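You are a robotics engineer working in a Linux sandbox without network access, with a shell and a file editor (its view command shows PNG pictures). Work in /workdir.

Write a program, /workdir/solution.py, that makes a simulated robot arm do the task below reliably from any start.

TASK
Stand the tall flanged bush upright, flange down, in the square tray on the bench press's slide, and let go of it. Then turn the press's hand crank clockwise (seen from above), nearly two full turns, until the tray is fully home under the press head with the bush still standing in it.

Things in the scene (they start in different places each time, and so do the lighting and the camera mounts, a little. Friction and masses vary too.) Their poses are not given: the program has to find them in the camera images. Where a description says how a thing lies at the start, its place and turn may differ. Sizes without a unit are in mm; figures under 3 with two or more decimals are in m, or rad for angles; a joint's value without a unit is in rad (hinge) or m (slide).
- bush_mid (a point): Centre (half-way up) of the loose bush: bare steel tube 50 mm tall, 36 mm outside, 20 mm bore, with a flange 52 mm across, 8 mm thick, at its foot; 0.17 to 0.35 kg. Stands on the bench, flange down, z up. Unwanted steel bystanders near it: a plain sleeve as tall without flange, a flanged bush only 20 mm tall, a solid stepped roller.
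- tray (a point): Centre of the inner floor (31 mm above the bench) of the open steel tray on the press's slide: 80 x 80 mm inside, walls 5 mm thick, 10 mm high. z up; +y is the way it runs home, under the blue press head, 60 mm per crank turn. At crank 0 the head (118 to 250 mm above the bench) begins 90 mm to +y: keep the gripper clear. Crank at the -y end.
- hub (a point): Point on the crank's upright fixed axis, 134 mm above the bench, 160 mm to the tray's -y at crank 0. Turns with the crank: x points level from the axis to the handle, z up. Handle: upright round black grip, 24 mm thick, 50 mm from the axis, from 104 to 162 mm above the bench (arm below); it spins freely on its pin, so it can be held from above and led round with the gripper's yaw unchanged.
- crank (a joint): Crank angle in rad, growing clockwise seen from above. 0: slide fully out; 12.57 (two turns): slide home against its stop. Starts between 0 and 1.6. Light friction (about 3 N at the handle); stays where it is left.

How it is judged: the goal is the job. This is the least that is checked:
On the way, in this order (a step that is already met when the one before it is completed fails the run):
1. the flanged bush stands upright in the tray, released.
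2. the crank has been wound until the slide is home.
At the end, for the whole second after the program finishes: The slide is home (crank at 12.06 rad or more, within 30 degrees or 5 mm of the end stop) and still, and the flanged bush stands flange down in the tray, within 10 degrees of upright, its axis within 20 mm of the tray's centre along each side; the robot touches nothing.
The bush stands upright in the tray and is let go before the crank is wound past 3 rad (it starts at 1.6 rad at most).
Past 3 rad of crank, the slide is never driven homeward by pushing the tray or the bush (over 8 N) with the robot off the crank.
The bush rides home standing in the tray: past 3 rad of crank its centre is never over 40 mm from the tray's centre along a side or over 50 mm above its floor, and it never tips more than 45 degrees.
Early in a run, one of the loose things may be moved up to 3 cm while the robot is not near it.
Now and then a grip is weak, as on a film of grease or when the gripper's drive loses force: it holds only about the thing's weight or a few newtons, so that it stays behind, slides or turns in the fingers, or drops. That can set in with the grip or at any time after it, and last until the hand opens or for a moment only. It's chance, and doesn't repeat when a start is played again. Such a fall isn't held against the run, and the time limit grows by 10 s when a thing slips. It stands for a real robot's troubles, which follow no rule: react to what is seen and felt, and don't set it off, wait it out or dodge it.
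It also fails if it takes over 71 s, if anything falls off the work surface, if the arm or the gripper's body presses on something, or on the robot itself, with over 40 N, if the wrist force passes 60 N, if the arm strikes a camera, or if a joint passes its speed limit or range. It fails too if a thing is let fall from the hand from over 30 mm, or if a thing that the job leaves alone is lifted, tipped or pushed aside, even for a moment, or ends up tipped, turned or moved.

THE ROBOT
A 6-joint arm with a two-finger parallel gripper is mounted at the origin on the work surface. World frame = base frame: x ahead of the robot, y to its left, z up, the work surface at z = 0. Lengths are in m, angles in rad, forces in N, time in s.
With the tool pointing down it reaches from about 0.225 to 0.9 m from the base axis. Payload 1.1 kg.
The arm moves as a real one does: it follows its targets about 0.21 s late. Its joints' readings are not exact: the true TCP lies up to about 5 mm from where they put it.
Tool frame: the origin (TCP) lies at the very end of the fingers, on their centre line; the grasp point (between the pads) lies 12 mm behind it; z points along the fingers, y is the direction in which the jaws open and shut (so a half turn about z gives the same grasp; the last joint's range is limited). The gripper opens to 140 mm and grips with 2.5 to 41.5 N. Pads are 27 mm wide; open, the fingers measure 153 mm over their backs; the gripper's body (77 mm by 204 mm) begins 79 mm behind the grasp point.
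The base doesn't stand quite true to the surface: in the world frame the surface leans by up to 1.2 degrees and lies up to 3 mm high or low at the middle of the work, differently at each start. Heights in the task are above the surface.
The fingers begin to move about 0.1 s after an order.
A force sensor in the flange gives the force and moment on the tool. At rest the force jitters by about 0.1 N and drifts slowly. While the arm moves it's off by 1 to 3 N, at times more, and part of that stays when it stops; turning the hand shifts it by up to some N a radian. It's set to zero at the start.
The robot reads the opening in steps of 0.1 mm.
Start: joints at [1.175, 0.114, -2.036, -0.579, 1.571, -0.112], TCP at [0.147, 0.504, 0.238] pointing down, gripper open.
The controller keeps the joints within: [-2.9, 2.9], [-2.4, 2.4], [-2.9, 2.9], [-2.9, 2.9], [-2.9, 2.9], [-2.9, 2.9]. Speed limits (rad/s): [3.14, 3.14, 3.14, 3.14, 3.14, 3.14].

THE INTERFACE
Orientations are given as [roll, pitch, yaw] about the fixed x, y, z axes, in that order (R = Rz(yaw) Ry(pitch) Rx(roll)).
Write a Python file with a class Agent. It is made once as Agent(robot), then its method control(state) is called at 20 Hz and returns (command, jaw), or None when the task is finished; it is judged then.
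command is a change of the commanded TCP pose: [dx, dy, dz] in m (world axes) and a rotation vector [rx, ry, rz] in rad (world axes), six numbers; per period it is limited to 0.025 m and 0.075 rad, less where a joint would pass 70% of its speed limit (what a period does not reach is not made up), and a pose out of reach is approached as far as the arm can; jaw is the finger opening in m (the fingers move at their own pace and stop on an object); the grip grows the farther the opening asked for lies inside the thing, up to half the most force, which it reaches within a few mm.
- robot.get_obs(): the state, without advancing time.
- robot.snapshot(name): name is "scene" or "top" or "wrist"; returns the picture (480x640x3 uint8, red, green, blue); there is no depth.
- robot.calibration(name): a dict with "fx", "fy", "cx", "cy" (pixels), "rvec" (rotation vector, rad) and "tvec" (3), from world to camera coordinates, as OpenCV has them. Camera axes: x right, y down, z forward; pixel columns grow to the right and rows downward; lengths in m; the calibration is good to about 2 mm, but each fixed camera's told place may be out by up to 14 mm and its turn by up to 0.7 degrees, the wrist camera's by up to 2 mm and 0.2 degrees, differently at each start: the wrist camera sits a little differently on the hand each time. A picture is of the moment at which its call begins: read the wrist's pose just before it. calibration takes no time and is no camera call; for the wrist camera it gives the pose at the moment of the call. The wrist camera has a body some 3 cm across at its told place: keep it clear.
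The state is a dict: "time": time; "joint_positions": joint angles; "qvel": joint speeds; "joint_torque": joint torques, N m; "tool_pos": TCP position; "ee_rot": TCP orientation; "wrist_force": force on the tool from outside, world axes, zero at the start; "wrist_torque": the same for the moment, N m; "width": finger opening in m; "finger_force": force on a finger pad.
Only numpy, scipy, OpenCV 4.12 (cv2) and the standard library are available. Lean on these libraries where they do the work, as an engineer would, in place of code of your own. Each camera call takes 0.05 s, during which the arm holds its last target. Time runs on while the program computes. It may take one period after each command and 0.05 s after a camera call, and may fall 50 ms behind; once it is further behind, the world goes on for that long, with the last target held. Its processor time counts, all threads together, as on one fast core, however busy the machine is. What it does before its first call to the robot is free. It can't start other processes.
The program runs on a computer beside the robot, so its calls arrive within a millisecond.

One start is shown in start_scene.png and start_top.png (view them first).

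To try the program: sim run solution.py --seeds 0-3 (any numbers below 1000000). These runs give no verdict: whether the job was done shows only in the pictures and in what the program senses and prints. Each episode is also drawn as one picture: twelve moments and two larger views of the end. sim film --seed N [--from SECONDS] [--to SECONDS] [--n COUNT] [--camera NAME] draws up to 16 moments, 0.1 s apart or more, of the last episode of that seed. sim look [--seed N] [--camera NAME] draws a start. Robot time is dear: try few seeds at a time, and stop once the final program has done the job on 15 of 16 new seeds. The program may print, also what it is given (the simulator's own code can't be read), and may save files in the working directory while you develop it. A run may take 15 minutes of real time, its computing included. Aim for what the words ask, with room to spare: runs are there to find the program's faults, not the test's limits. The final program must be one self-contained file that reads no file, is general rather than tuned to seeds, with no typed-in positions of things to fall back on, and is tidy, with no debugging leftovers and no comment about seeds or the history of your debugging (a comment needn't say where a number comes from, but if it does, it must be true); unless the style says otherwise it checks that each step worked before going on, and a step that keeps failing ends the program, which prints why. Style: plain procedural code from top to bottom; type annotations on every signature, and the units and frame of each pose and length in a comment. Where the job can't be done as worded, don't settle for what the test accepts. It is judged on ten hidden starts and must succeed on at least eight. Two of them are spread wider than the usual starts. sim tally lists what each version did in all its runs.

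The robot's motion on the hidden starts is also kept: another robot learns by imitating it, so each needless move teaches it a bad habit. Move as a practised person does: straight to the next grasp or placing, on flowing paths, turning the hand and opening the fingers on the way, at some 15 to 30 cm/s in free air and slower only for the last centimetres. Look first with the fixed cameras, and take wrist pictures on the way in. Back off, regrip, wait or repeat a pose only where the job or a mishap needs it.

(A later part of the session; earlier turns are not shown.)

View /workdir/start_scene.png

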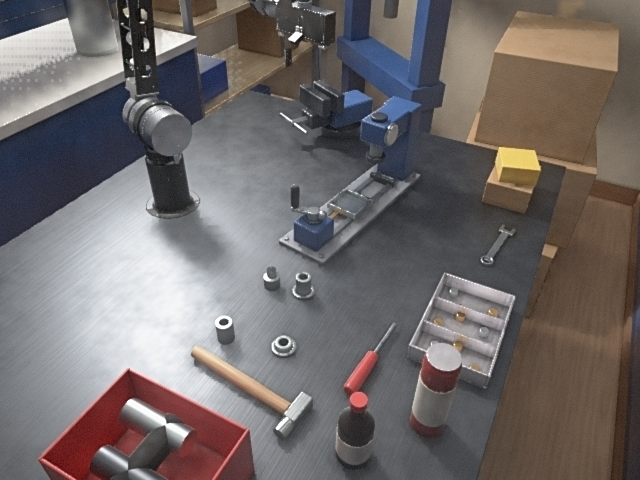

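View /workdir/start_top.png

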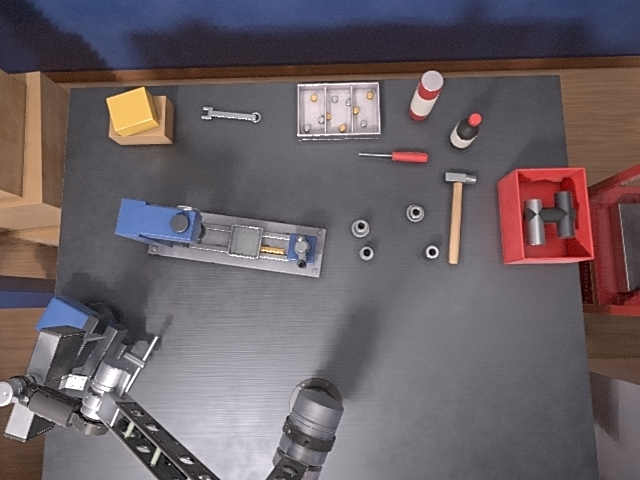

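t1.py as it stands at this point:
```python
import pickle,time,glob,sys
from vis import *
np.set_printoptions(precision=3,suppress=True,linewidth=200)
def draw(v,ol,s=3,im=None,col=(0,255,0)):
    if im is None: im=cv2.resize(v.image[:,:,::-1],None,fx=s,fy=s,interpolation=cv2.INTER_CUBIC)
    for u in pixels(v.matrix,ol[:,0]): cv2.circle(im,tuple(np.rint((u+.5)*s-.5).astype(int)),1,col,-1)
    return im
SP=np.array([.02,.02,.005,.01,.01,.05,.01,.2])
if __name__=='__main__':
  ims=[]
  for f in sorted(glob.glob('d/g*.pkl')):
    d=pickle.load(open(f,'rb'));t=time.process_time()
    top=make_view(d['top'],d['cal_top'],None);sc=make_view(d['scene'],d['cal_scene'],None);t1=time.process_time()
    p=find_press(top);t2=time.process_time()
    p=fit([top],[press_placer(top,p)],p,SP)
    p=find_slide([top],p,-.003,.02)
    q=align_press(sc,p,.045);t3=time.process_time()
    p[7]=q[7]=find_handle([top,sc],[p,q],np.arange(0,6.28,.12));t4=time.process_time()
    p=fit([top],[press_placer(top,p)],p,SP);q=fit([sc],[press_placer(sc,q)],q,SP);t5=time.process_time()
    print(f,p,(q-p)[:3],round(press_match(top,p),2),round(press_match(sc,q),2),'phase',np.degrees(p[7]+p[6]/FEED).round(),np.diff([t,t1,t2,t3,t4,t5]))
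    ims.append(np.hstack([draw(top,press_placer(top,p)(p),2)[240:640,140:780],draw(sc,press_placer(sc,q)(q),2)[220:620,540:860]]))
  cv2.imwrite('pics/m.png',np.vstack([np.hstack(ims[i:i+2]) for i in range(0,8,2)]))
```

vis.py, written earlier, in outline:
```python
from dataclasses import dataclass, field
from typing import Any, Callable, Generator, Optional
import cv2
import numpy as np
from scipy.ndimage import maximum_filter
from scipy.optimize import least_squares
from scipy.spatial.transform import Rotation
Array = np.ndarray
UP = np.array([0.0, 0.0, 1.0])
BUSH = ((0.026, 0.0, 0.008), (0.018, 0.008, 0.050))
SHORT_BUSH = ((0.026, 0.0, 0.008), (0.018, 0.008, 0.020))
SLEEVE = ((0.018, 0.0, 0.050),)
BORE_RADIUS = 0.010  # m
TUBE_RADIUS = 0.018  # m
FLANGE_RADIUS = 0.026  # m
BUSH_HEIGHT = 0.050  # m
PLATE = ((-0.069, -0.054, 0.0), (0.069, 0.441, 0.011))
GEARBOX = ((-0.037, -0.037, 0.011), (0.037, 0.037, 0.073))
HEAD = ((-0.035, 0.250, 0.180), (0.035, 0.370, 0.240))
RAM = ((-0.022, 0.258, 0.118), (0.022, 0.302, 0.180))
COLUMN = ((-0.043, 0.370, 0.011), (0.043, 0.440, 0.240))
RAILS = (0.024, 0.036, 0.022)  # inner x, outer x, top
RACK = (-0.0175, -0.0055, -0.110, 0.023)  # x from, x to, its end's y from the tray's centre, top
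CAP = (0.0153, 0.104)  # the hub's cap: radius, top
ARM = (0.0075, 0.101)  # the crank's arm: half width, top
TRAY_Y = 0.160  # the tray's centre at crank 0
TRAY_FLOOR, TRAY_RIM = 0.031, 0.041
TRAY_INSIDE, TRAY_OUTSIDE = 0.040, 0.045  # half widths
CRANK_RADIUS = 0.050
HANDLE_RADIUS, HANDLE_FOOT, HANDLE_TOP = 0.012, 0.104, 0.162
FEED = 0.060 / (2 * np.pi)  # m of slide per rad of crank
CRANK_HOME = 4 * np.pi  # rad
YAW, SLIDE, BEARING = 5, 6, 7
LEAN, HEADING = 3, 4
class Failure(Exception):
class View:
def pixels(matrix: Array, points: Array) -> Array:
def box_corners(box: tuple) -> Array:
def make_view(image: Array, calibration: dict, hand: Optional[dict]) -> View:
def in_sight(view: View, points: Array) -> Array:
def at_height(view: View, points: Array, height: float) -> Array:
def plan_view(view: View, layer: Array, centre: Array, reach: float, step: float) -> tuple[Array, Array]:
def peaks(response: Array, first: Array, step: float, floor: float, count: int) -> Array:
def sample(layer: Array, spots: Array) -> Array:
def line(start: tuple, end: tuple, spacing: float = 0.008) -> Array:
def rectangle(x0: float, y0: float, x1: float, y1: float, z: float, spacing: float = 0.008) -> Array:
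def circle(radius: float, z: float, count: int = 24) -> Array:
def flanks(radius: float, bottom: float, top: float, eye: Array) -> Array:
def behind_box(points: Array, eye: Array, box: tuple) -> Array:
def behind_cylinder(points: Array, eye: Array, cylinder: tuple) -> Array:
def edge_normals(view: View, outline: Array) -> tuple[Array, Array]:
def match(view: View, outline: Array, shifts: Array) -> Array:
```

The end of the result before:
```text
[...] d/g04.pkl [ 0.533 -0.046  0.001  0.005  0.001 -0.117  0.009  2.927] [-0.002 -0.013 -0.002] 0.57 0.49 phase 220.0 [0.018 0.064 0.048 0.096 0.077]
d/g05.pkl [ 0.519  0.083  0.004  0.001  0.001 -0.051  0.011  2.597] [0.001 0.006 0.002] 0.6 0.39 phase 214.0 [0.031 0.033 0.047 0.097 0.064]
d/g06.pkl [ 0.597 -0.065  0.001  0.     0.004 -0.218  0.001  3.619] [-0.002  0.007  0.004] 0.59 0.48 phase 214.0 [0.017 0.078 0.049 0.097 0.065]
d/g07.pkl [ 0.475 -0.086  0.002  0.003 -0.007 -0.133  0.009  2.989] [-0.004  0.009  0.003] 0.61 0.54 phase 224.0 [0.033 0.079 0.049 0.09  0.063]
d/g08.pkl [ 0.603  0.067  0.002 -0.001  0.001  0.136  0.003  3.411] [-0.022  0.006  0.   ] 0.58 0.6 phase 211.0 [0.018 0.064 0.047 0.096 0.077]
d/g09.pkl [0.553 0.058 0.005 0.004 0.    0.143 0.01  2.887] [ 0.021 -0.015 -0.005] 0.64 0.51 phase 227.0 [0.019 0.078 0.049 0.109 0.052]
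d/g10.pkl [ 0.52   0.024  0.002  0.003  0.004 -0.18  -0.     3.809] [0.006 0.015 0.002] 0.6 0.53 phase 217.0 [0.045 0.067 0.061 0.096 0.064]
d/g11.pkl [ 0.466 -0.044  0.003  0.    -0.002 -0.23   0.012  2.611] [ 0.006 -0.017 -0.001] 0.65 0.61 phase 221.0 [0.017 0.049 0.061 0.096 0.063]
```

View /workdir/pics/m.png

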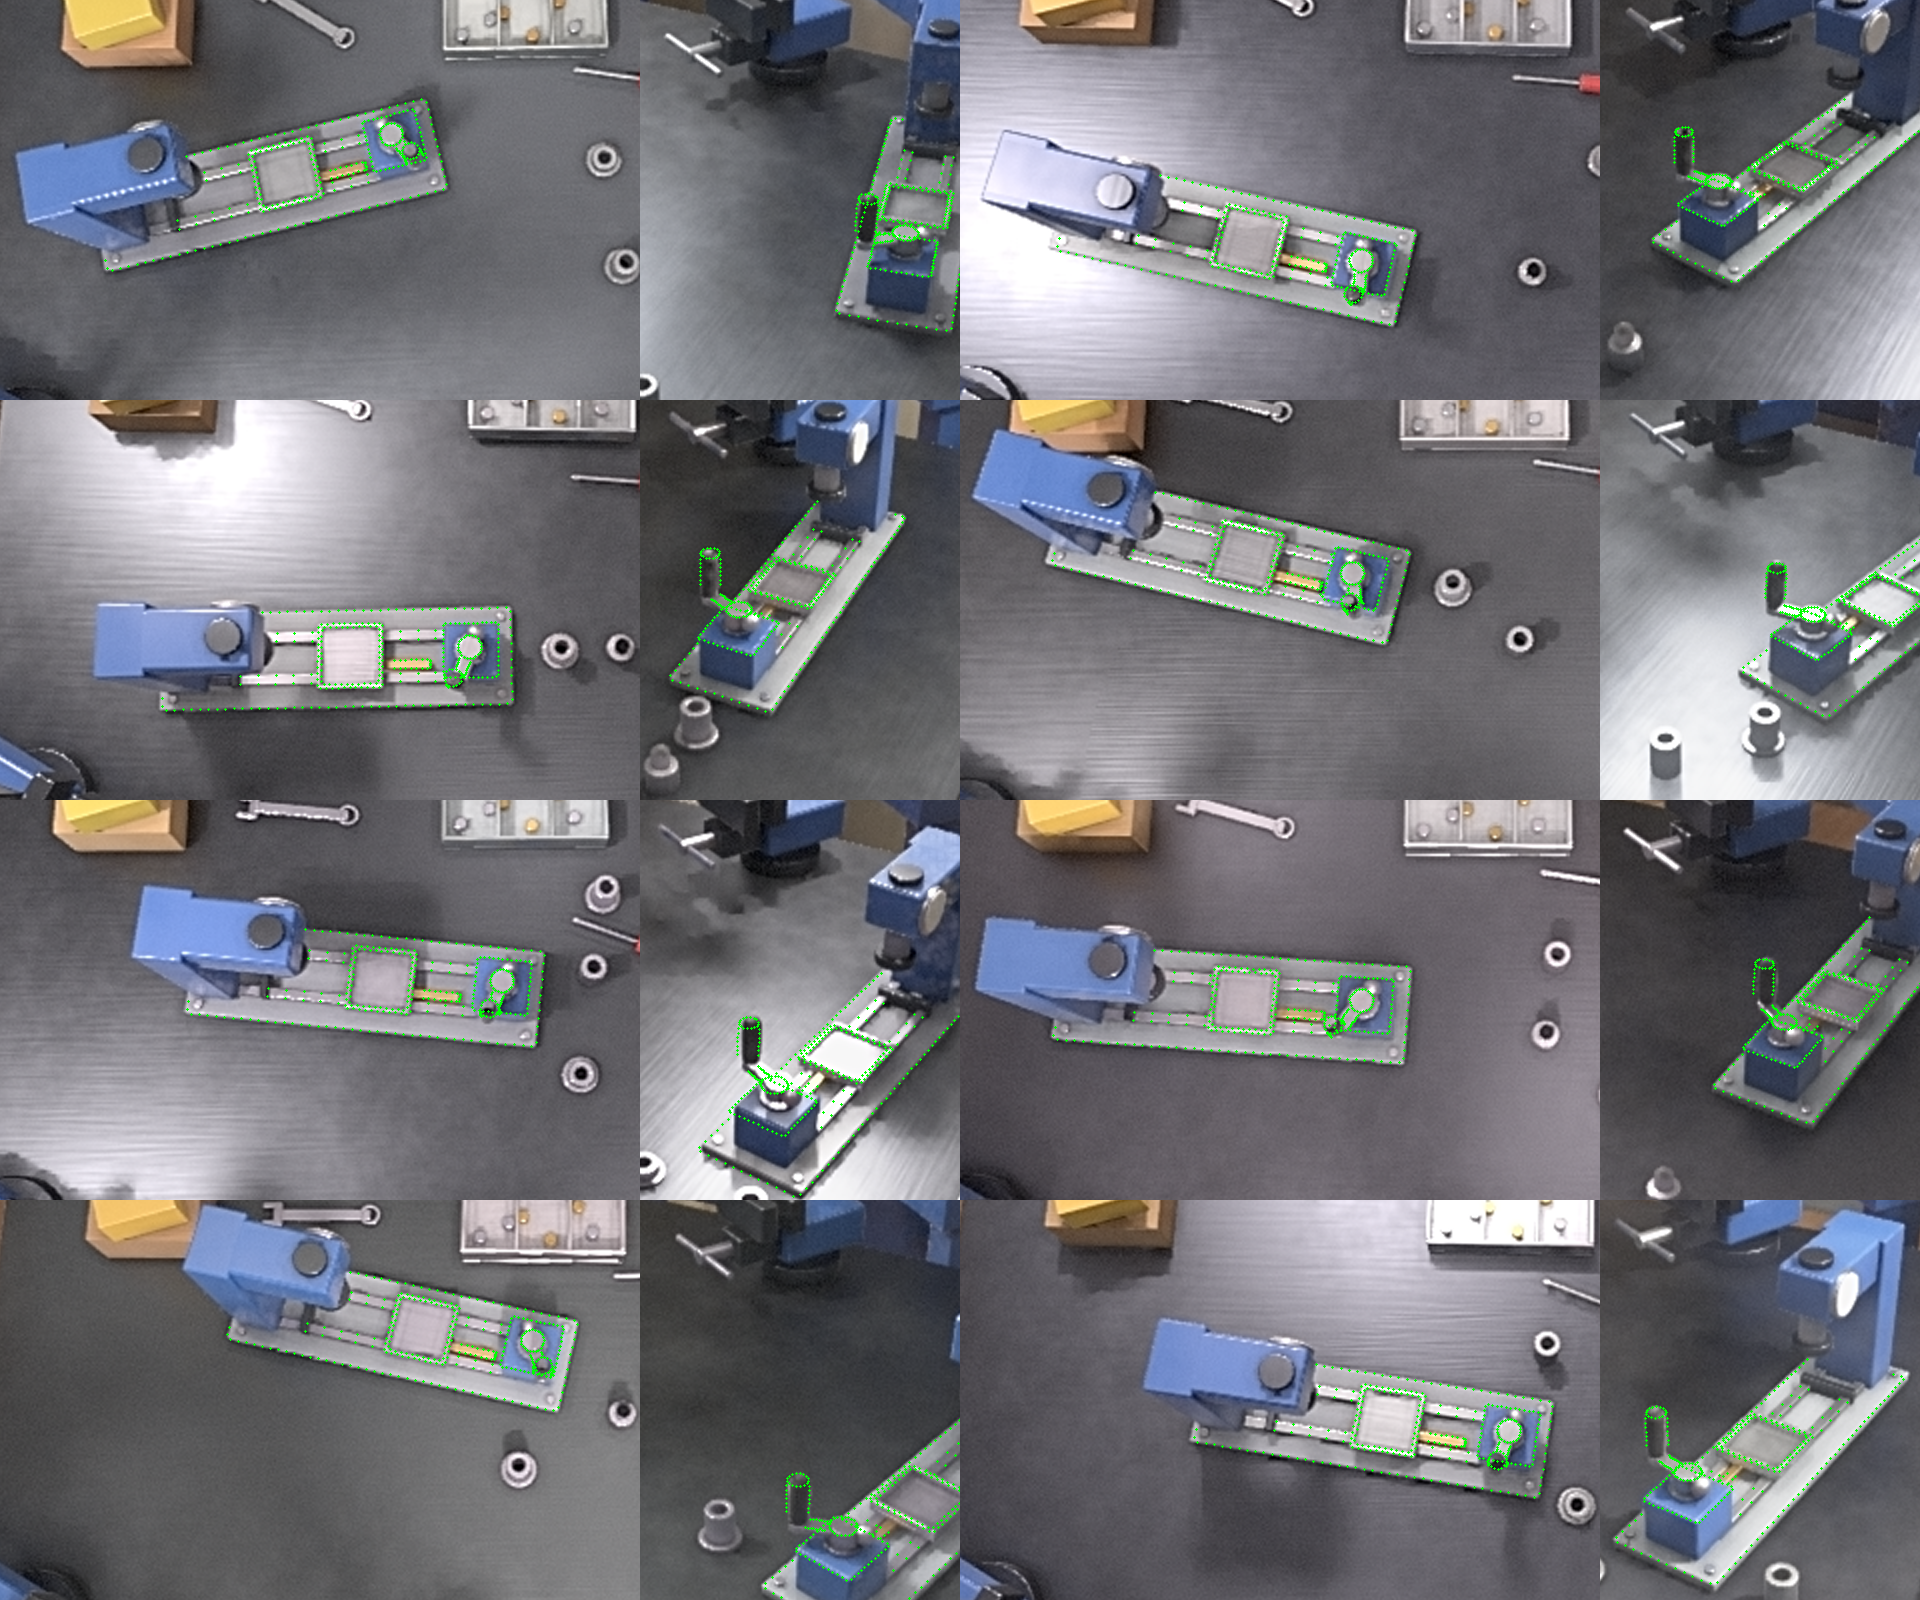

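```bash
cd /workdir; cat > t2.py <<'E'
from t1 import *
import vis
P,L=pickle.load(open('d/s00.pkl','rb'))
V=[make_view(q[3],q[2],q[1] if q[0]=='wrist' else None) for q in P]
p=find_press(V[0]);p=fit([V[0]],[press_placer(V[0],p)],p,SP);p=find_slide([V[0]],p,-.003,.02);p[7]=2.76
p=align_press(V[7],p,.04)
ids=[4,5,6,7,8,9,10,11,12,13,14,15]
vs=[V[i] for i in ids]
p=fit(vs,[press_placer(v,p) for v in vs],p,SP,(5,3,2,2));print(p)
ps=[]
for v in vs:
    t=time.process_time();q=fit([v],[press_placer(v,p)],p,np.array([.005,.005,.003,.005,.005,.01,.003,.1]));ps.append(q);print((q-p)*1e3,press_match(v,q),time.process_time()-t)
# per-feature refinement
feats={'plate':(lambda a:rectangle(a[0],a[1],a[2],a[3],a[4]),[-.069,-.054,.069,.441,.011]),
'box':(lambda a:rectangle(a[0],a[1],a[2],a[3],a[4],.0061),[-.037,-.037,.037,.037,.073]),
'trayo':(lambda a:rectangle(a[0],a[1],a[2],a[3],a[4])+[0,.16+p[6],0],[-.045,-.045,.045,.045,.041]),
'trayi':(lambda a:rectangle(a[0],a[1],a[2],a[3],a[4])+[0,.16+p[6],0],[-.04,-.04,.04,.04,.041]),
'cap':(lambda a:circle(a[0],a[1])+[a[2],a[3],0],[.0153,.104,0,0]),
'rails':(lambda a:np.concatenate([line((x,.05,a[4]),(x,.12,a[4])) for x in a[:4]]),[-.036,-.024,.024,.036,.022]),
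'rack':(lambda a:np.concatenate([line((x,.065,a[3]),(x,.11,a[3])) for x in a[:2]]+[line((-.016,a[2]+.16+p[6],a[3]),(-.007,a[2]+.16+p[6],a[3]),.002)]),[-.0175,-.0055,-.11,.023]),
'arm':(lambda a:np.concatenate([line((.018,y,a[2]),(.036,y,a[2]),.003) for y in a[:2]])@spin(p[7]).T,[-.0075,.0075,.101]),
'htop':(lambda a:(circle(a[0],a[1])+[a[2],a[3],0])@spin(p[7]).T,[.011,.159,.05,0]),
}
for k,(fn,g) in feats.items():
    g=np.array(g);n=len(fn(g));pl=[]
    base=fn(g);J=np.stack([(fn(g+1e-5*e)-base)/1e-5 for e in np.eye(len(g))],-1)
    for v,q in zip(vs,ps):
        eye=to_press(q,v.eye);m=in_sight(v,from_press(q,base[:,0]))&~np.any([behind_box(base[:,0],eye,b) for b in (GEARBOX,HEAD,COLUMN,RAM)],0)
        if m.sum()>2: pl.append((v,(lambda a,q=q,m=m:from_press(q,(base+J@(a-g))[m]))))
    print(k,1e3*fit([a for a,b in pl],[b for a,b in pl],g,np.full(len(g),.005),(3,2,2,2)))
ims=[draw(V[i],press_placer(V[i],ps[ids.index(i)])(ps[ids.index(i)]),2) for i in (5,9,13,15)]
cv2.imwrite('pics/m.png',np.vstack([np.hstack([a[:800,320:] for a in ims[:2]]),np.hstack([a[:800,320:] for a in ims[2:]])]))
E
python3 t2.py
cat > t3.py <<'E'
from t1 import *
for f in sorted(glob.glob('d/g*.pkl')):
    d=pickle.load(open(f,'rb'))
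    top=make_view(d['top'],d['cal_top'],None);sc=make_view(d['scene'],d['cal_scene'],None)
    p=find_press(top);q=align_press(sc,p,.045)
    t=time.process_time()
    R=find_rings(top,np.array([.45,0,.05]),.5,12);t1=time.process_time()
    print(f,t1-t)
    for r in R:
        a=[shape_match(top,r,s,0) for s in (BUSH,SHORT_BUSH,SLEEVE)]
        b=[]
        for s,(_,foot) in zip((BUSH,SHORT_BUSH,SLEEVE),a):
            pose=np.r_[foot+(q-p)[:3],0,0];sh=level_grid(.02,.0015);m=match(sc,part_placer(sc,s,pose)(pose),sh);b.append(m.max())
        print('  ',r,np.array([x[0] for x in a]),np.array(b))
E
python3 t3.py
```

View /workdir/pics/m.png

```text
[ 0.432  0.024 -0.002  0.    -0.012  0.044  0.011  2.793]
[ -0.354   0.349   0.926   0.223  -1.651  -0.095  -0.353 -36.216] 0.6840137839317322 0.008719917000000077
[ -0.817   0.78    0.815   0.627  -2.359  -0.956  -0.853 -39.541] 0.659679651260376 0.01061244799999983
[ 0.432 -0.14   0.41   0.333  0.018 -1.138  0.033 -5.929] 0.7140848636627197 0.009358478000000003
[ 0.59  -0.13   0.358  0.243 -0.328 -0.681 -0.038 -8.916] 0.712058424949646 0.009448616999999881
[-0.356  0.392 -0.306 -0.214 -0.282  1.278  1.096 17.596] 0.5417090654373169 0.007764035999999974
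[-0.493  0.382 -0.031 -0.515 -0.159  1.319  1.134 -7.854] 0.5443904995918274 0.006541034999999917
[-0.249  0.737 -0.331 -1.094 -2.554 -1.265  0.222 28.4  ] 0.6305182576179504 0.00812226699999985
[-0.368  0.849 -0.138 -0.816 -2.912 -3.315  0.034  2.6  ] 0.6100003719329834 0.008971717000000101
[-0.112 -0.655 -0.311  0.041  0.417  0.588  0.377 -0.447] 0.5529779195785522 0.008123336000000148
[ 0.05  -0.684  0.045  0.152  0.174 -0.327  0.199  3.577] 0.5742989182472229 0.008059225999999864
[ 0.132 -0.101 -0.684  0.499  0.714 -0.11   0.298  3.385] 0.6496871709823608 0.007409325000000022
[ 0.163 -0.072 -0.585  0.155  0.509 -0.144  0.309  4.638] 0.6510748267173767 0.0073514560000000895
plate [-69.314 -54.172  69.782 443.328  10.978]
box [-36.868 -36.414  36.572  36.897  72.859]
trayo [-44.771 -44.773  44.798  43.827  40.526]
trayi [-39.776 -44.786  40.063  39.462  40.907]
cap [ 14.73  104.542  -0.107  -0.038]
rails [-36.514 -22.719  23.295  36.927  22.583]
rack [ -17.97    -5.925 -109.403   24.405]
arm [-8.654  8.379 99.726]
htop [ 11.04  154.359  50.244   0.759]
d/g00.pkl 0.14151745999999987
   [ 0.432 -0.19   0.05 ] [0.75  0.647 0.694] [0.698 0.423 0.755]
   [ 0.58  -0.166  0.05 ] [0.54  0.734 0.612] [0.345 0.746 0.177]
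   [ 0.436 -0.308  0.05 ] [0.529 0.529 0.717] [0.482 0.193 0.804]
   [ 0.596 -0.27   0.05 ] [0.414 0.405 0.582] [0.346 0.308 0.471]
   [-0.03  0.5   0.05] [0.076 0.005 0.15 ] [0.009 0.011 0.01 ]
   [-0.05   0.404  0.05 ] [-0.141 -0.142 -0.138] [0.011 0.013 0.016]
   [0.846 0.324 0.05 ] [0.193 0.21  0.311] [0.096 0.146 0.048]
   [0.572 0.406 0.05 ] [-0.048  0.015 -0.022] [0.175 0.069 0.236]
   [0.108 0.5   0.05 ] [0.041 0.023 0.106] [0.118 0.05  0.105]
   [ 0.636 -0.366  0.05 ] [ 0.048 -0.013  0.033] [0.12  0.146 0.09 ]
   [ 0.63  -0.406  0.05 ] [0.114 0.076 0.063] [0.126 0.146 0.126]
   [0.588 0.23  0.05 ] [0.103 0.083 0.098] [0.191 0.214 0.189]
d/g01.pkl 0.14151713999999993
   [ 0.556 -0.314  0.05 ] [0.564 0.822 0.64 ] [0.33  0.747 0.151]
   [ 0.442 -0.144  0.05 ] [0.587 0.491 0.843] [0.157 0.235 0.141]
   [ 0.482 -0.292  0.05 ] [0.58  0.565 0.799] [0.45  0.41  0.626]
   [ 0.612 -0.254  0.05 ] [0.775 0.627 0.694] [0.761 0.352 0.773]
   [0.896 0.328 0.05 ] [0.203 0.245 0.323] [0.116 0.241 0.154]
   [-0.016  0.5    0.05 ] [0.107 0.196 0.19 ] [0.004 0.004 0.007]
   [0.4   0.098 0.05 ] [0.138 0.108 0.181] [0.149 0.176 0.208]
   [0.032 0.47  0.05 ] [0.112 0.084 0.134] [0.008 0.01  0.005]
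   [0.424 0.206 0.05 ] [0.201 0.155 0.15 ] [0.114 0.149 0.112]
   [ 0.684 -0.446  0.05 ] [0.132 0.089 0.102] [0.094 0.169 0.147]
   [ 0.684 -0.404  0.05 ] [ 0.028 -0.027  0.02 ] [0.127 0.159 0.09 ]
   [0.468 0.198 0.05 ] [0.258 0.227 0.278] [0.108 0.224 0.107]
d/g02.pkl 0.14931440499999993
   [ 0.444 -0.108  0.05 ] [0.848 0.742 0.752] [0.727 0.395 0.723]
   [ 0.578 -0.316  0.05 ] [0.565 0.819 0.642] [0.337 0.773 0.434]
   [ 0.444 -0.266  0.05 ] [0.591 0.561 0.792] [0.473 0.111 0.648]
   [ 0.446 -0.19   0.05 ] [0.562 0.497 0.824] [0.351 0.334 0.438]
   [0.442 0.132 0.05 ] [ 0.002 -0.055 -0.004] [0.05  0.207 0.068]
   [0.024 0.46  0.05 ] [0.088 0.06  0.106] [0.012 0.01  0.015]
   [0.424 0.298 0.05 ] [0.136 0.107 0.086] [0.187 0.303 0.203]
   [ 0.606 -0.5    0.05 ] [ 0.004 -0.027  0.022] [0.069 0.081 0.134]
   [ 0.678 -0.474  0.05 ] [0.052 0.002 0.045] [0.156 0.119 0.112]
   [0.874 0.416 0.05 ] [-0.025 -0.028  0.002] [0.079 0.033 0.114]
   [0.162 0.474 0.05 ] [0.187 0.203 0.153] [0.065 0.096 0.111]
   [-0.01  0.42  0.05] [0.09  0.065 0.102] [0.004 0.004 0.004]
d/g03.pkl 0.1348060430000002
   [ 0.48  -0.126  0.05 ] [0.638 0.565 0.846] [0.406 0.219 0.655]
   [ 0.588 -0.32   0.05 ] [0.517 0.799 0.626] [0.251 0.663 0.132]
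   [ 0.56  -0.034  0.05 ] [0.846 0.708 0.781] [0.61  0.315 0.647]
   [ 0.494 -0.308  0.05 ] [0.483 0.44  0.663] [0.182 0.248 0.235]
   [0.526 0.104 0.05 ] [0.073 0.072 0.13 ] [0.201 0.179 0.27 ]
   [0.852 0.354 0.05 ] [0.127 0.187 0.212] [0.141 0.164 0.116]
   [0.632 0.454 0.05 ] [0.109 0.109 0.057] [0.136 0.184 0.108]
   [0.662 0.378 0.05 ] [-0.085 -0.052 -0.079] [0.143 0.139 0.157]
   [-0.05   0.388  0.05 ] [-0.064 -0.042 -0.042] [0.009 0.01  0.011]
   [0.62  0.416 0.05 ] [0.095 0.099 0.191] [0.086 0.178 0.147]
   [ 0.652 -0.438  0.05 ] [0.083 0.099 0.1  ] [0.126 0.13  0.072]
   [0.586 0.202 0.05 ] [0.076 0.099 0.141] [0.105 0.193 0.129]
d/g04.pkl 0.13681260299999964
   [ 0.416 -0.15   0.05 ] [0.748 0.773 0.647] [0.295 0.655 0.13 ]
   [ 0.564 -0.174  0.05 ] [0.577 0.542 0.79 ] [0.495 0.194 0.812]
   [ 0.678 -0.194  0.05 ] [0.762 0.657 0.665] [0.525 0.39  0.589]
   [ 0.402 -0.264  0.05 ] [0.554 0.479 0.749] [0.151 0.287 0.246]
   [0.18 0.5  0.05] [0.027 0.016 0.032] [0.156 0.064 0.202]
   [-0.016  0.5    0.05 ] [-0.005  0.209  0.156] [0.005 0.013 0.004]
   [ 0.502 -0.026  0.05 ] [0.017 0.004 0.052] [0.197 0.216 0.254]
   [0.808 0.316 0.05 ] [0.167 0.244 0.272] [0.177 0.195 0.156]
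   [0.544 0.068 0.05 ] [0.106 0.136 0.161] [0.151 0.285 0.127]
   [0.582 0.228 0.05 ] [0.063 0.14  0.035] [0.202 0.085 0.207]
   [ 0.662 -0.44   0.05 ] [0.094 0.084 0.105] [0.122 0.185 0.139]
   [0.552 0.27  0.05 ] [0.1   0.17  0.085] [0.141 0.196 0.101]
d/g05.pkl 0.14338637100000007
   [ 0.406 -0.268  0.05 ] [0.769 0.72  0.684] [0.763 0.392 0.784]
   [ 0.608 -0.316  0.05 ] [0.56  0.826 0.634] [0.32  0.786 0.156]
   [ 0.6   -0.182  0.05 ] [0.579 0.562 0.778] [0.474 0.171 0.684]
   [ 0.488 -0.166  0.05 ] [0.589 0.474 0.836] [0.155 0.314 0.265]
   [0.488 0.124 0.05 ] [-0.009  0.028  0.089] [0.089 0.115 0.135]
   [0.508 0.41  0.05 ] [0.167 0.117 0.233] [0.068 0.098 0.078]
   [0.816 0.352 0.05 ] [0.157 0.231 0.273] [0.13  0.181 0.116]
   [0.564 0.374 0.05 ] [-0.112 -0.083 -0.066] [0.152 0.072 0.108]
   [-0.022  0.45   0.05 ] [0.006 0.006 0.026] [0.004 0.007 0.004]
   [ 0.666 -0.45   0.05 ] [0.114 0.107 0.091] [0.103 0.16  0.126]
   [0.108 0.482 0.05 ] [-0.01   0.129  0.124] [0.056 0.102 0.081]
   [0.54  0.372 0.05 ] [0.137 0.016 0.092] [0.15  0.169 0.136]
d/g06.pkl 0.13880804599999985
   [ 0.436 -0.046  0.05 ] [0.837 0.711 0.741] [0.687 0.355 0.658]
   [ 0.564 -0.248  0.05 ] [0.563 0.754 0.66 ] [0.344 0.796 0.166]
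   [ 0.468 -0.322  0.05 ] [0.582 0.58  0.793] [0.446 0.15  0.677]
   [ 0.512 -0.192  0.05 ] [0.489 0.458 0.687] [0.154 0.288 0.223]
   [0.8   0.318 0.05 ] [0.085 0.165 0.193] [0.117 0.145 0.105]
   [0.784 0.288 0.05 ] [-0.046  0.033 -0.021] [0.113 0.098 0.089]
   [0.784 0.232 0.05 ] [ 0.021 -0.031  0.063] [0.093 0.085 0.123]
   [0.118 0.484 0.05 ] [0.041 0.093 0.162] [0.08  0.062 0.116]
   [ 0.618 -0.392  0.05 ] [-0.021 -0.04  -0.013] [0.123 0.149 0.078]
   [-0.004  0.5    0.05 ] [0.02  0.158 0.13 ] [0.01  0.005 0.013]
   [0.658 0.252 0.05 ] [ 0.126 -0.019  0.082] [0.138 0.129 0.12 ]
   [ 0.624 -0.43   0.05 ] [0.061 0.089 0.117] [0.129 0.125 0.136]
d/g07.pkl 0.14121868699999984
   [ 0.388 -0.18   0.05 ] [0.766 0.807 0.655] [0.36  0.76  0.171]
   [ 0.612 -0.136  0.05 ] [0.504 0.549 0.733] [0.489 0.124 0.676]
   [ 0.464 -0.3    0.05 ] [0.773 0.634 0.694] [0.768 0.416 0.786]
   [ 0.538 -0.27   0.05 ] [0.517 0.481 0.692] [0.156 0.306 0.215]
   [ 0.436 -0.07   0.05 ] [0.174 0.098 0.209] [0.128 0.195 0.147]
   [ 0.89  -0.184  0.05 ] [0.178 0.183 0.252] [0.18  0.232 0.236]
   [ 0.662 -0.418  0.05 ] [0.137 0.073 0.154] [0.115 0.105 0.072]
   [ 0.648 -0.232  0.05 ] [-0.013 -0.013 -0.001] [0.059 0.073 0.036]
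   [0.748 0.028 0.05 ] [-0.013  0.032  0.028] [0.09  0.161 0.113]
   [0.   0.5  0.05] [0.064 0.071 0.117] [0.014 0.008 0.015]
   [ 0.652 -0.458  0.05 ] [0.128 0.134 0.124] [0.121 0.159 0.127]
   [0.11  0.482 0.05 ] [0.097 0.174 0.214] [0.083 0.05  0.123]
d/g08.pkl 0.14890909200000024
   [ 0.598 -0.262  0.05 ] [0.545 0.822 0.635] [0.333 0.594 0.315]
   [ 0.512 -0.124  0.05 ] [0.824 0.728 0.706] [0.541 0.358 0.621]
   [ 0.57  -0.186  0.05 ] [0.595 0.572 0.832] [0.457 0.184 0.758]
   [ 0.466 -0.276  0.05 ] [0.563 0.486 0.757] [0.36  0.306 0.478]
   [0.858 0.344 0.05 ] [0.167 0.238 0.288] [0.144 0.147 0.115]
   [0.582 0.346 0.05 ] [-0.047 -0.035 -0.059] [0.24  0.094 0.257]
   [0.194 0.5   0.05 ] [0.098 0.043 0.041] [0.167 0.062 0.237]
   [0.596 0.174 0.05 ] [0.136 0.102 0.165] [0.157 0.179 0.177]
   [ 0.638 -0.47   0.05 ] [0.168 0.116 0.131] [0.105 0.149 0.105]
   [0.64 0.06 0.05] [0.072 0.091 0.059] [0.262 0.173 0.218]
   [-0.05   0.014  0.05 ] [0.008 0.06  0.039] [0.052 0.056 0.106]
   [0.144 0.462 0.05 ] [0.1   0.085 0.122] [0.081 0.06  0.099]
d/g09.pkl 0.14176723000000013
   [ 0.524 -0.302  0.05 ] [0.646 0.865 0.709] [0.349 0.787 0.222]
   [ 0.534 -0.166  0.05 ] [0.622 0.578 0.832] [0.504 0.127 0.722]
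   [ 0.404 -0.336  0.05 ] [0.816 0.701 0.693] [0.757 0.414 0.743]
   [ 0.446 -0.168  0.05 ] [0.598 0.541 0.86 ] [0.25  0.29  0.386]
   [0.858 0.306 0.05 ] [0.178 0.239 0.272] [0.167 0.145 0.161]
   [0.518 0.068 0.05 ] [0.068 0.074 0.128] [0.156 0.16  0.193]
   [-0.05   0.446  0.05 ] [0.004 0.028 0.022] [0.003 0.007 0.003]
   [ 0.67  -0.408  0.05 ] [0.094 0.045 0.118] [0.159 0.145 0.163]
   [0.53  0.338 0.05 ] [ 0.032  0.015 -0.005] [0.221 0.195 0.267]
   [ 0.054 -0.02   0.05 ] [-0.02  -0.001 -0.05 ] [0.049 0.107 0.034]
   [ 0.66  -0.446  0.05 ] [0.135 0.124 0.148] [0.144 0.168 0.103]
   [0.532 0.278 0.05 ] [-0.07  -0.053 -0.018] [0.105 0.115 0.166]
d/g10.pkl 0.1483074059999998
   [ 0.44  -0.286  0.05 ] [0.556 0.571 0.762] [0.393 0.186 0.667]
   [ 0.53 -0.13  0.05] [0.76 0.69 0.66] [0.746 0.37  0.802]
   [ 0.416 -0.14   0.05 ] [0.71  0.745 0.631] [0.294 0.637 0.155]
   [ 0.57  -0.254  0.05 ] [0.479 0.442 0.671] [0.185 0.245 0.316]
   [-0.05   0.406  0.05 ] [-0.124 -0.131 -0.127] [0.004 0.008 0.003]
   [-0.042  0.5    0.05 ] [0.036 0.184 0.165] [0.005 0.011 0.003]
   [0.486 0.008 0.05 ] [0.144 0.104 0.248] [0.129 0.153 0.159]
   [0.824 0.316 0.05 ] [0.171 0.221 0.243] [0.1   0.165 0.041]
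   [0.554 0.35  0.05 ] [0.146 0.077 0.196] [0.137 0.095 0.154]
   [ 0.604 -0.37   0.05 ] [-0.026 -0.043 -0.036] [0.138 0.146 0.096]
   [ 0.608 -0.41   0.05 ] [0.123 0.067 0.112] [0.089 0.127 0.134]
   [0.598 0.302 0.05 ] [-0.067 -0.063 -0.047] [0.137 0.093 0.17 ]
d/g11.pkl 0.1392970800000004
   [ 0.388 -0.18   0.05 ] [0.604 0.539 0.876] [0.494 0.121 0.715]
   [ 0.588 -0.088  0.05 ] [0.613 0.804 0.665] [0.372 0.796 0.191]
   [ 0.492 -0.206  0.05 ] [0.803 0.704 0.7  ] [0.78  0.398 0.764]
   [ 0.532 -0.306  0.05 ] [0.505 0.48  0.673] [0.301 0.331 0.443]
   [ 0.442 -0.006  0.05 ] [0.046 0.011 0.197] [0.165 0.114 0.277]
   [0.868 0.322 0.05 ] [0.164 0.248 0.266] [0.135 0.201 0.081]
   [0.528 0.168 0.05 ] [-0.08  -0.039 -0.02 ] [0.107 0.118 0.123]
   [ 0.644 -0.46   0.05 ] [0.066 0.095 0.11 ] [0.116 0.221 0.168]
   [0.542 0.224 0.05 ] [ 0.053  0.069 -0.   ] [0.134 0.208 0.136]
   [ 0.638 -0.42   0.05 ] [-0.002 -0.034 -0.003] [0.149 0.142 0.148]
   [0.514 0.278 0.05 ] [0.107 0.023 0.177] [0.096 0.117 0.088]
   [-0.028  0.4    0.05 ] [-0.017  0.018  0.008] [0.009 0.01  0.009]
```

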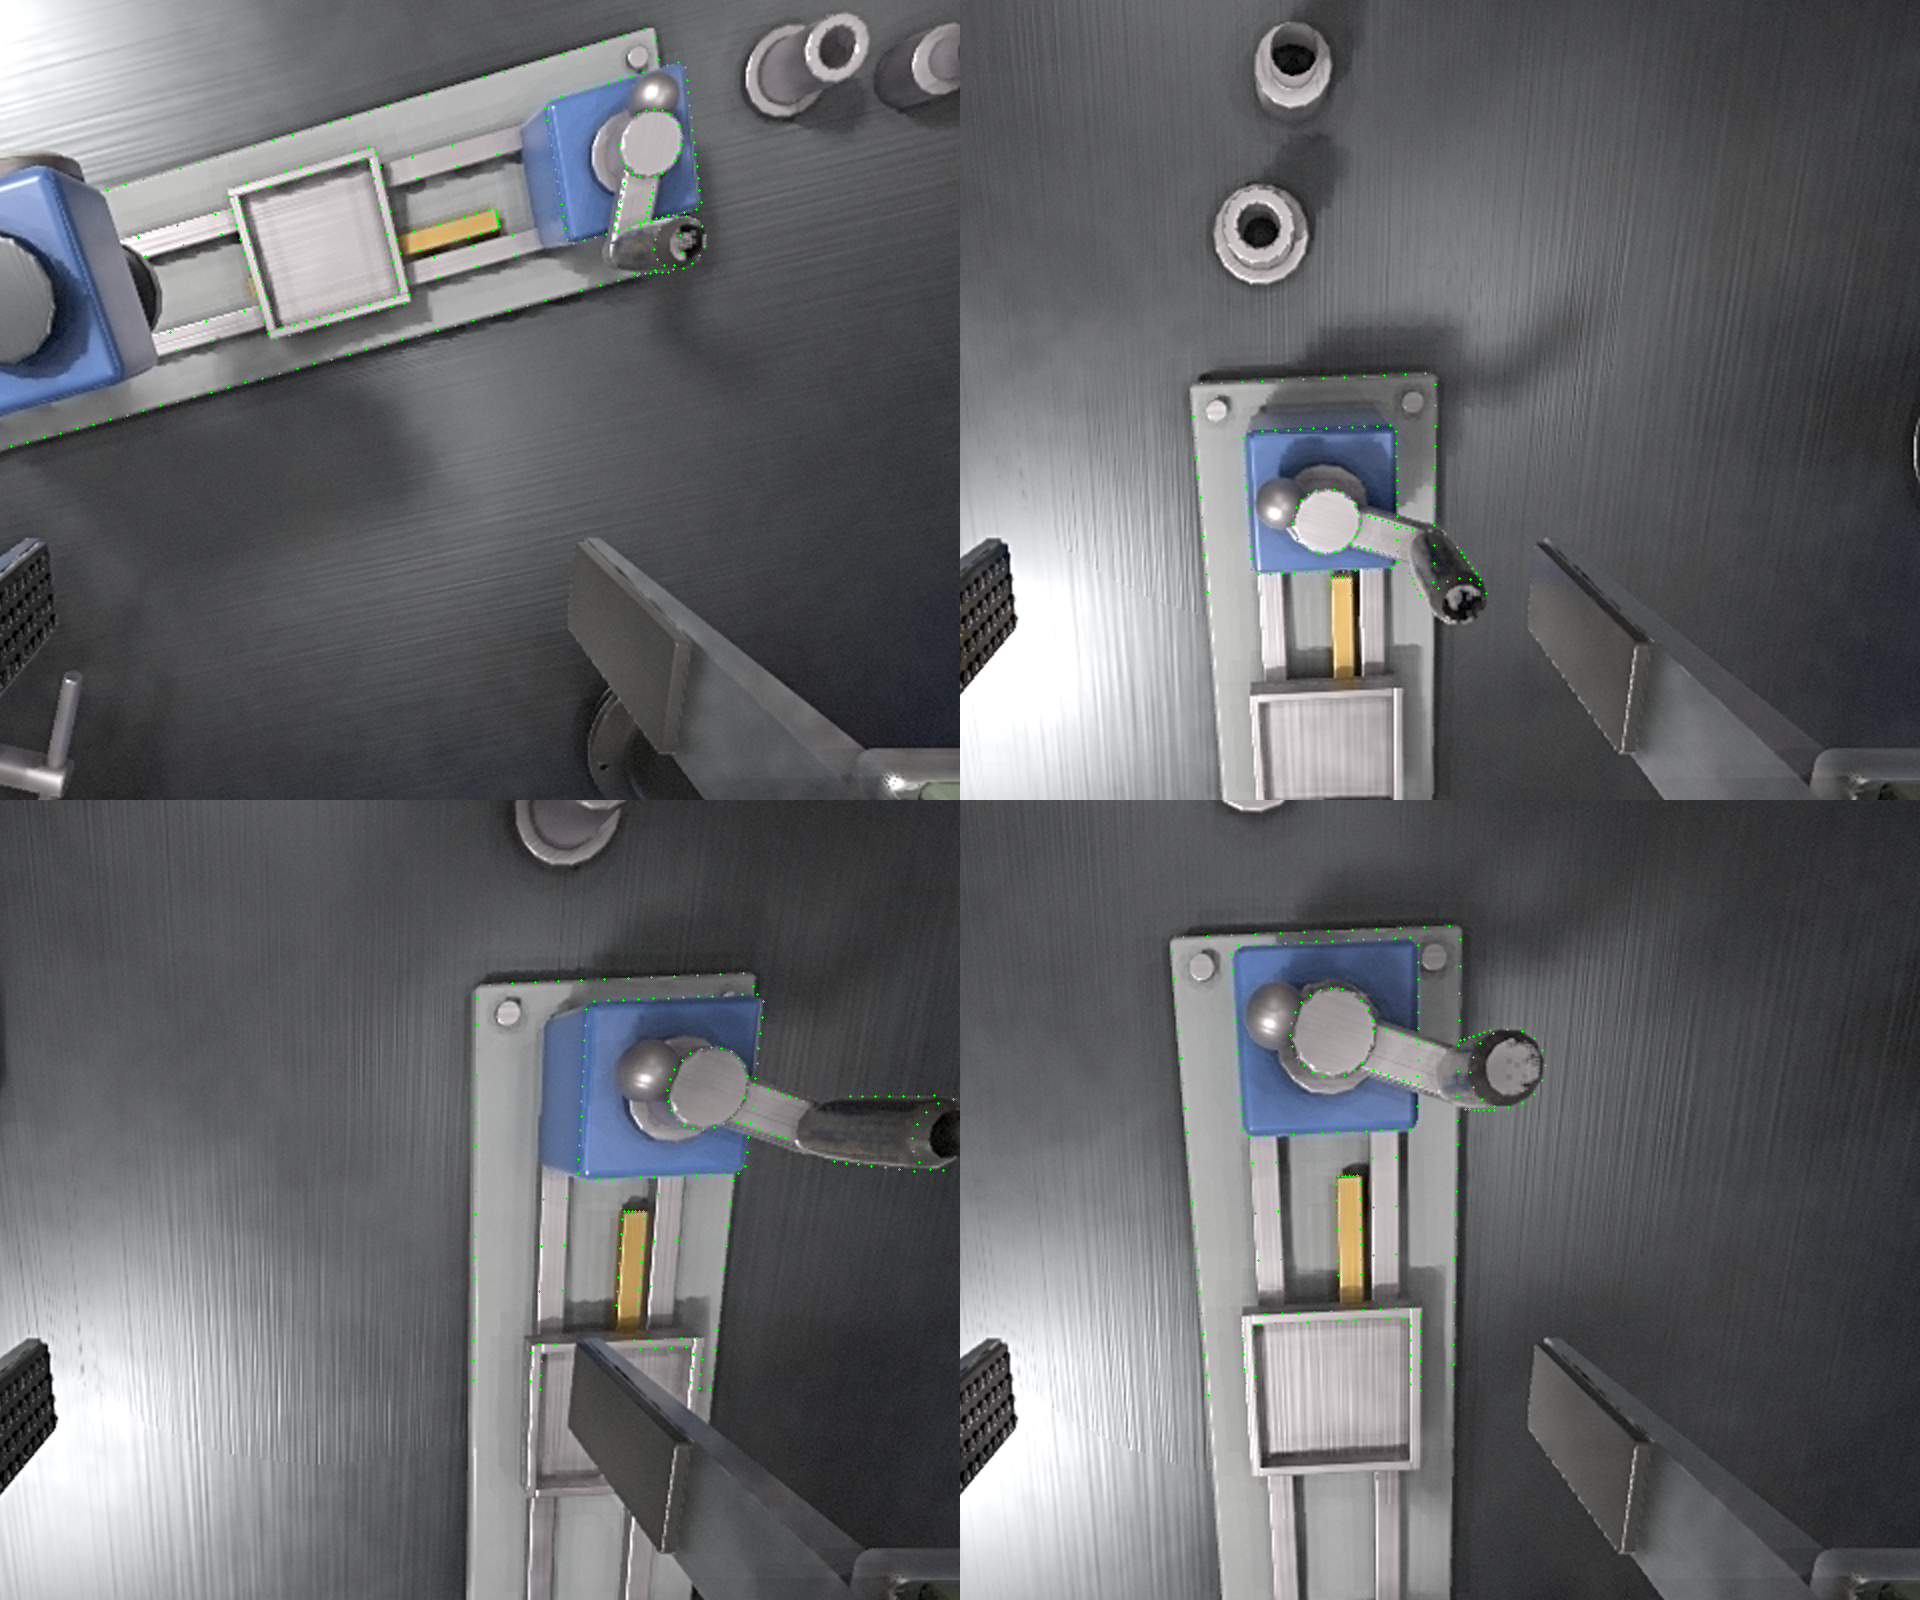

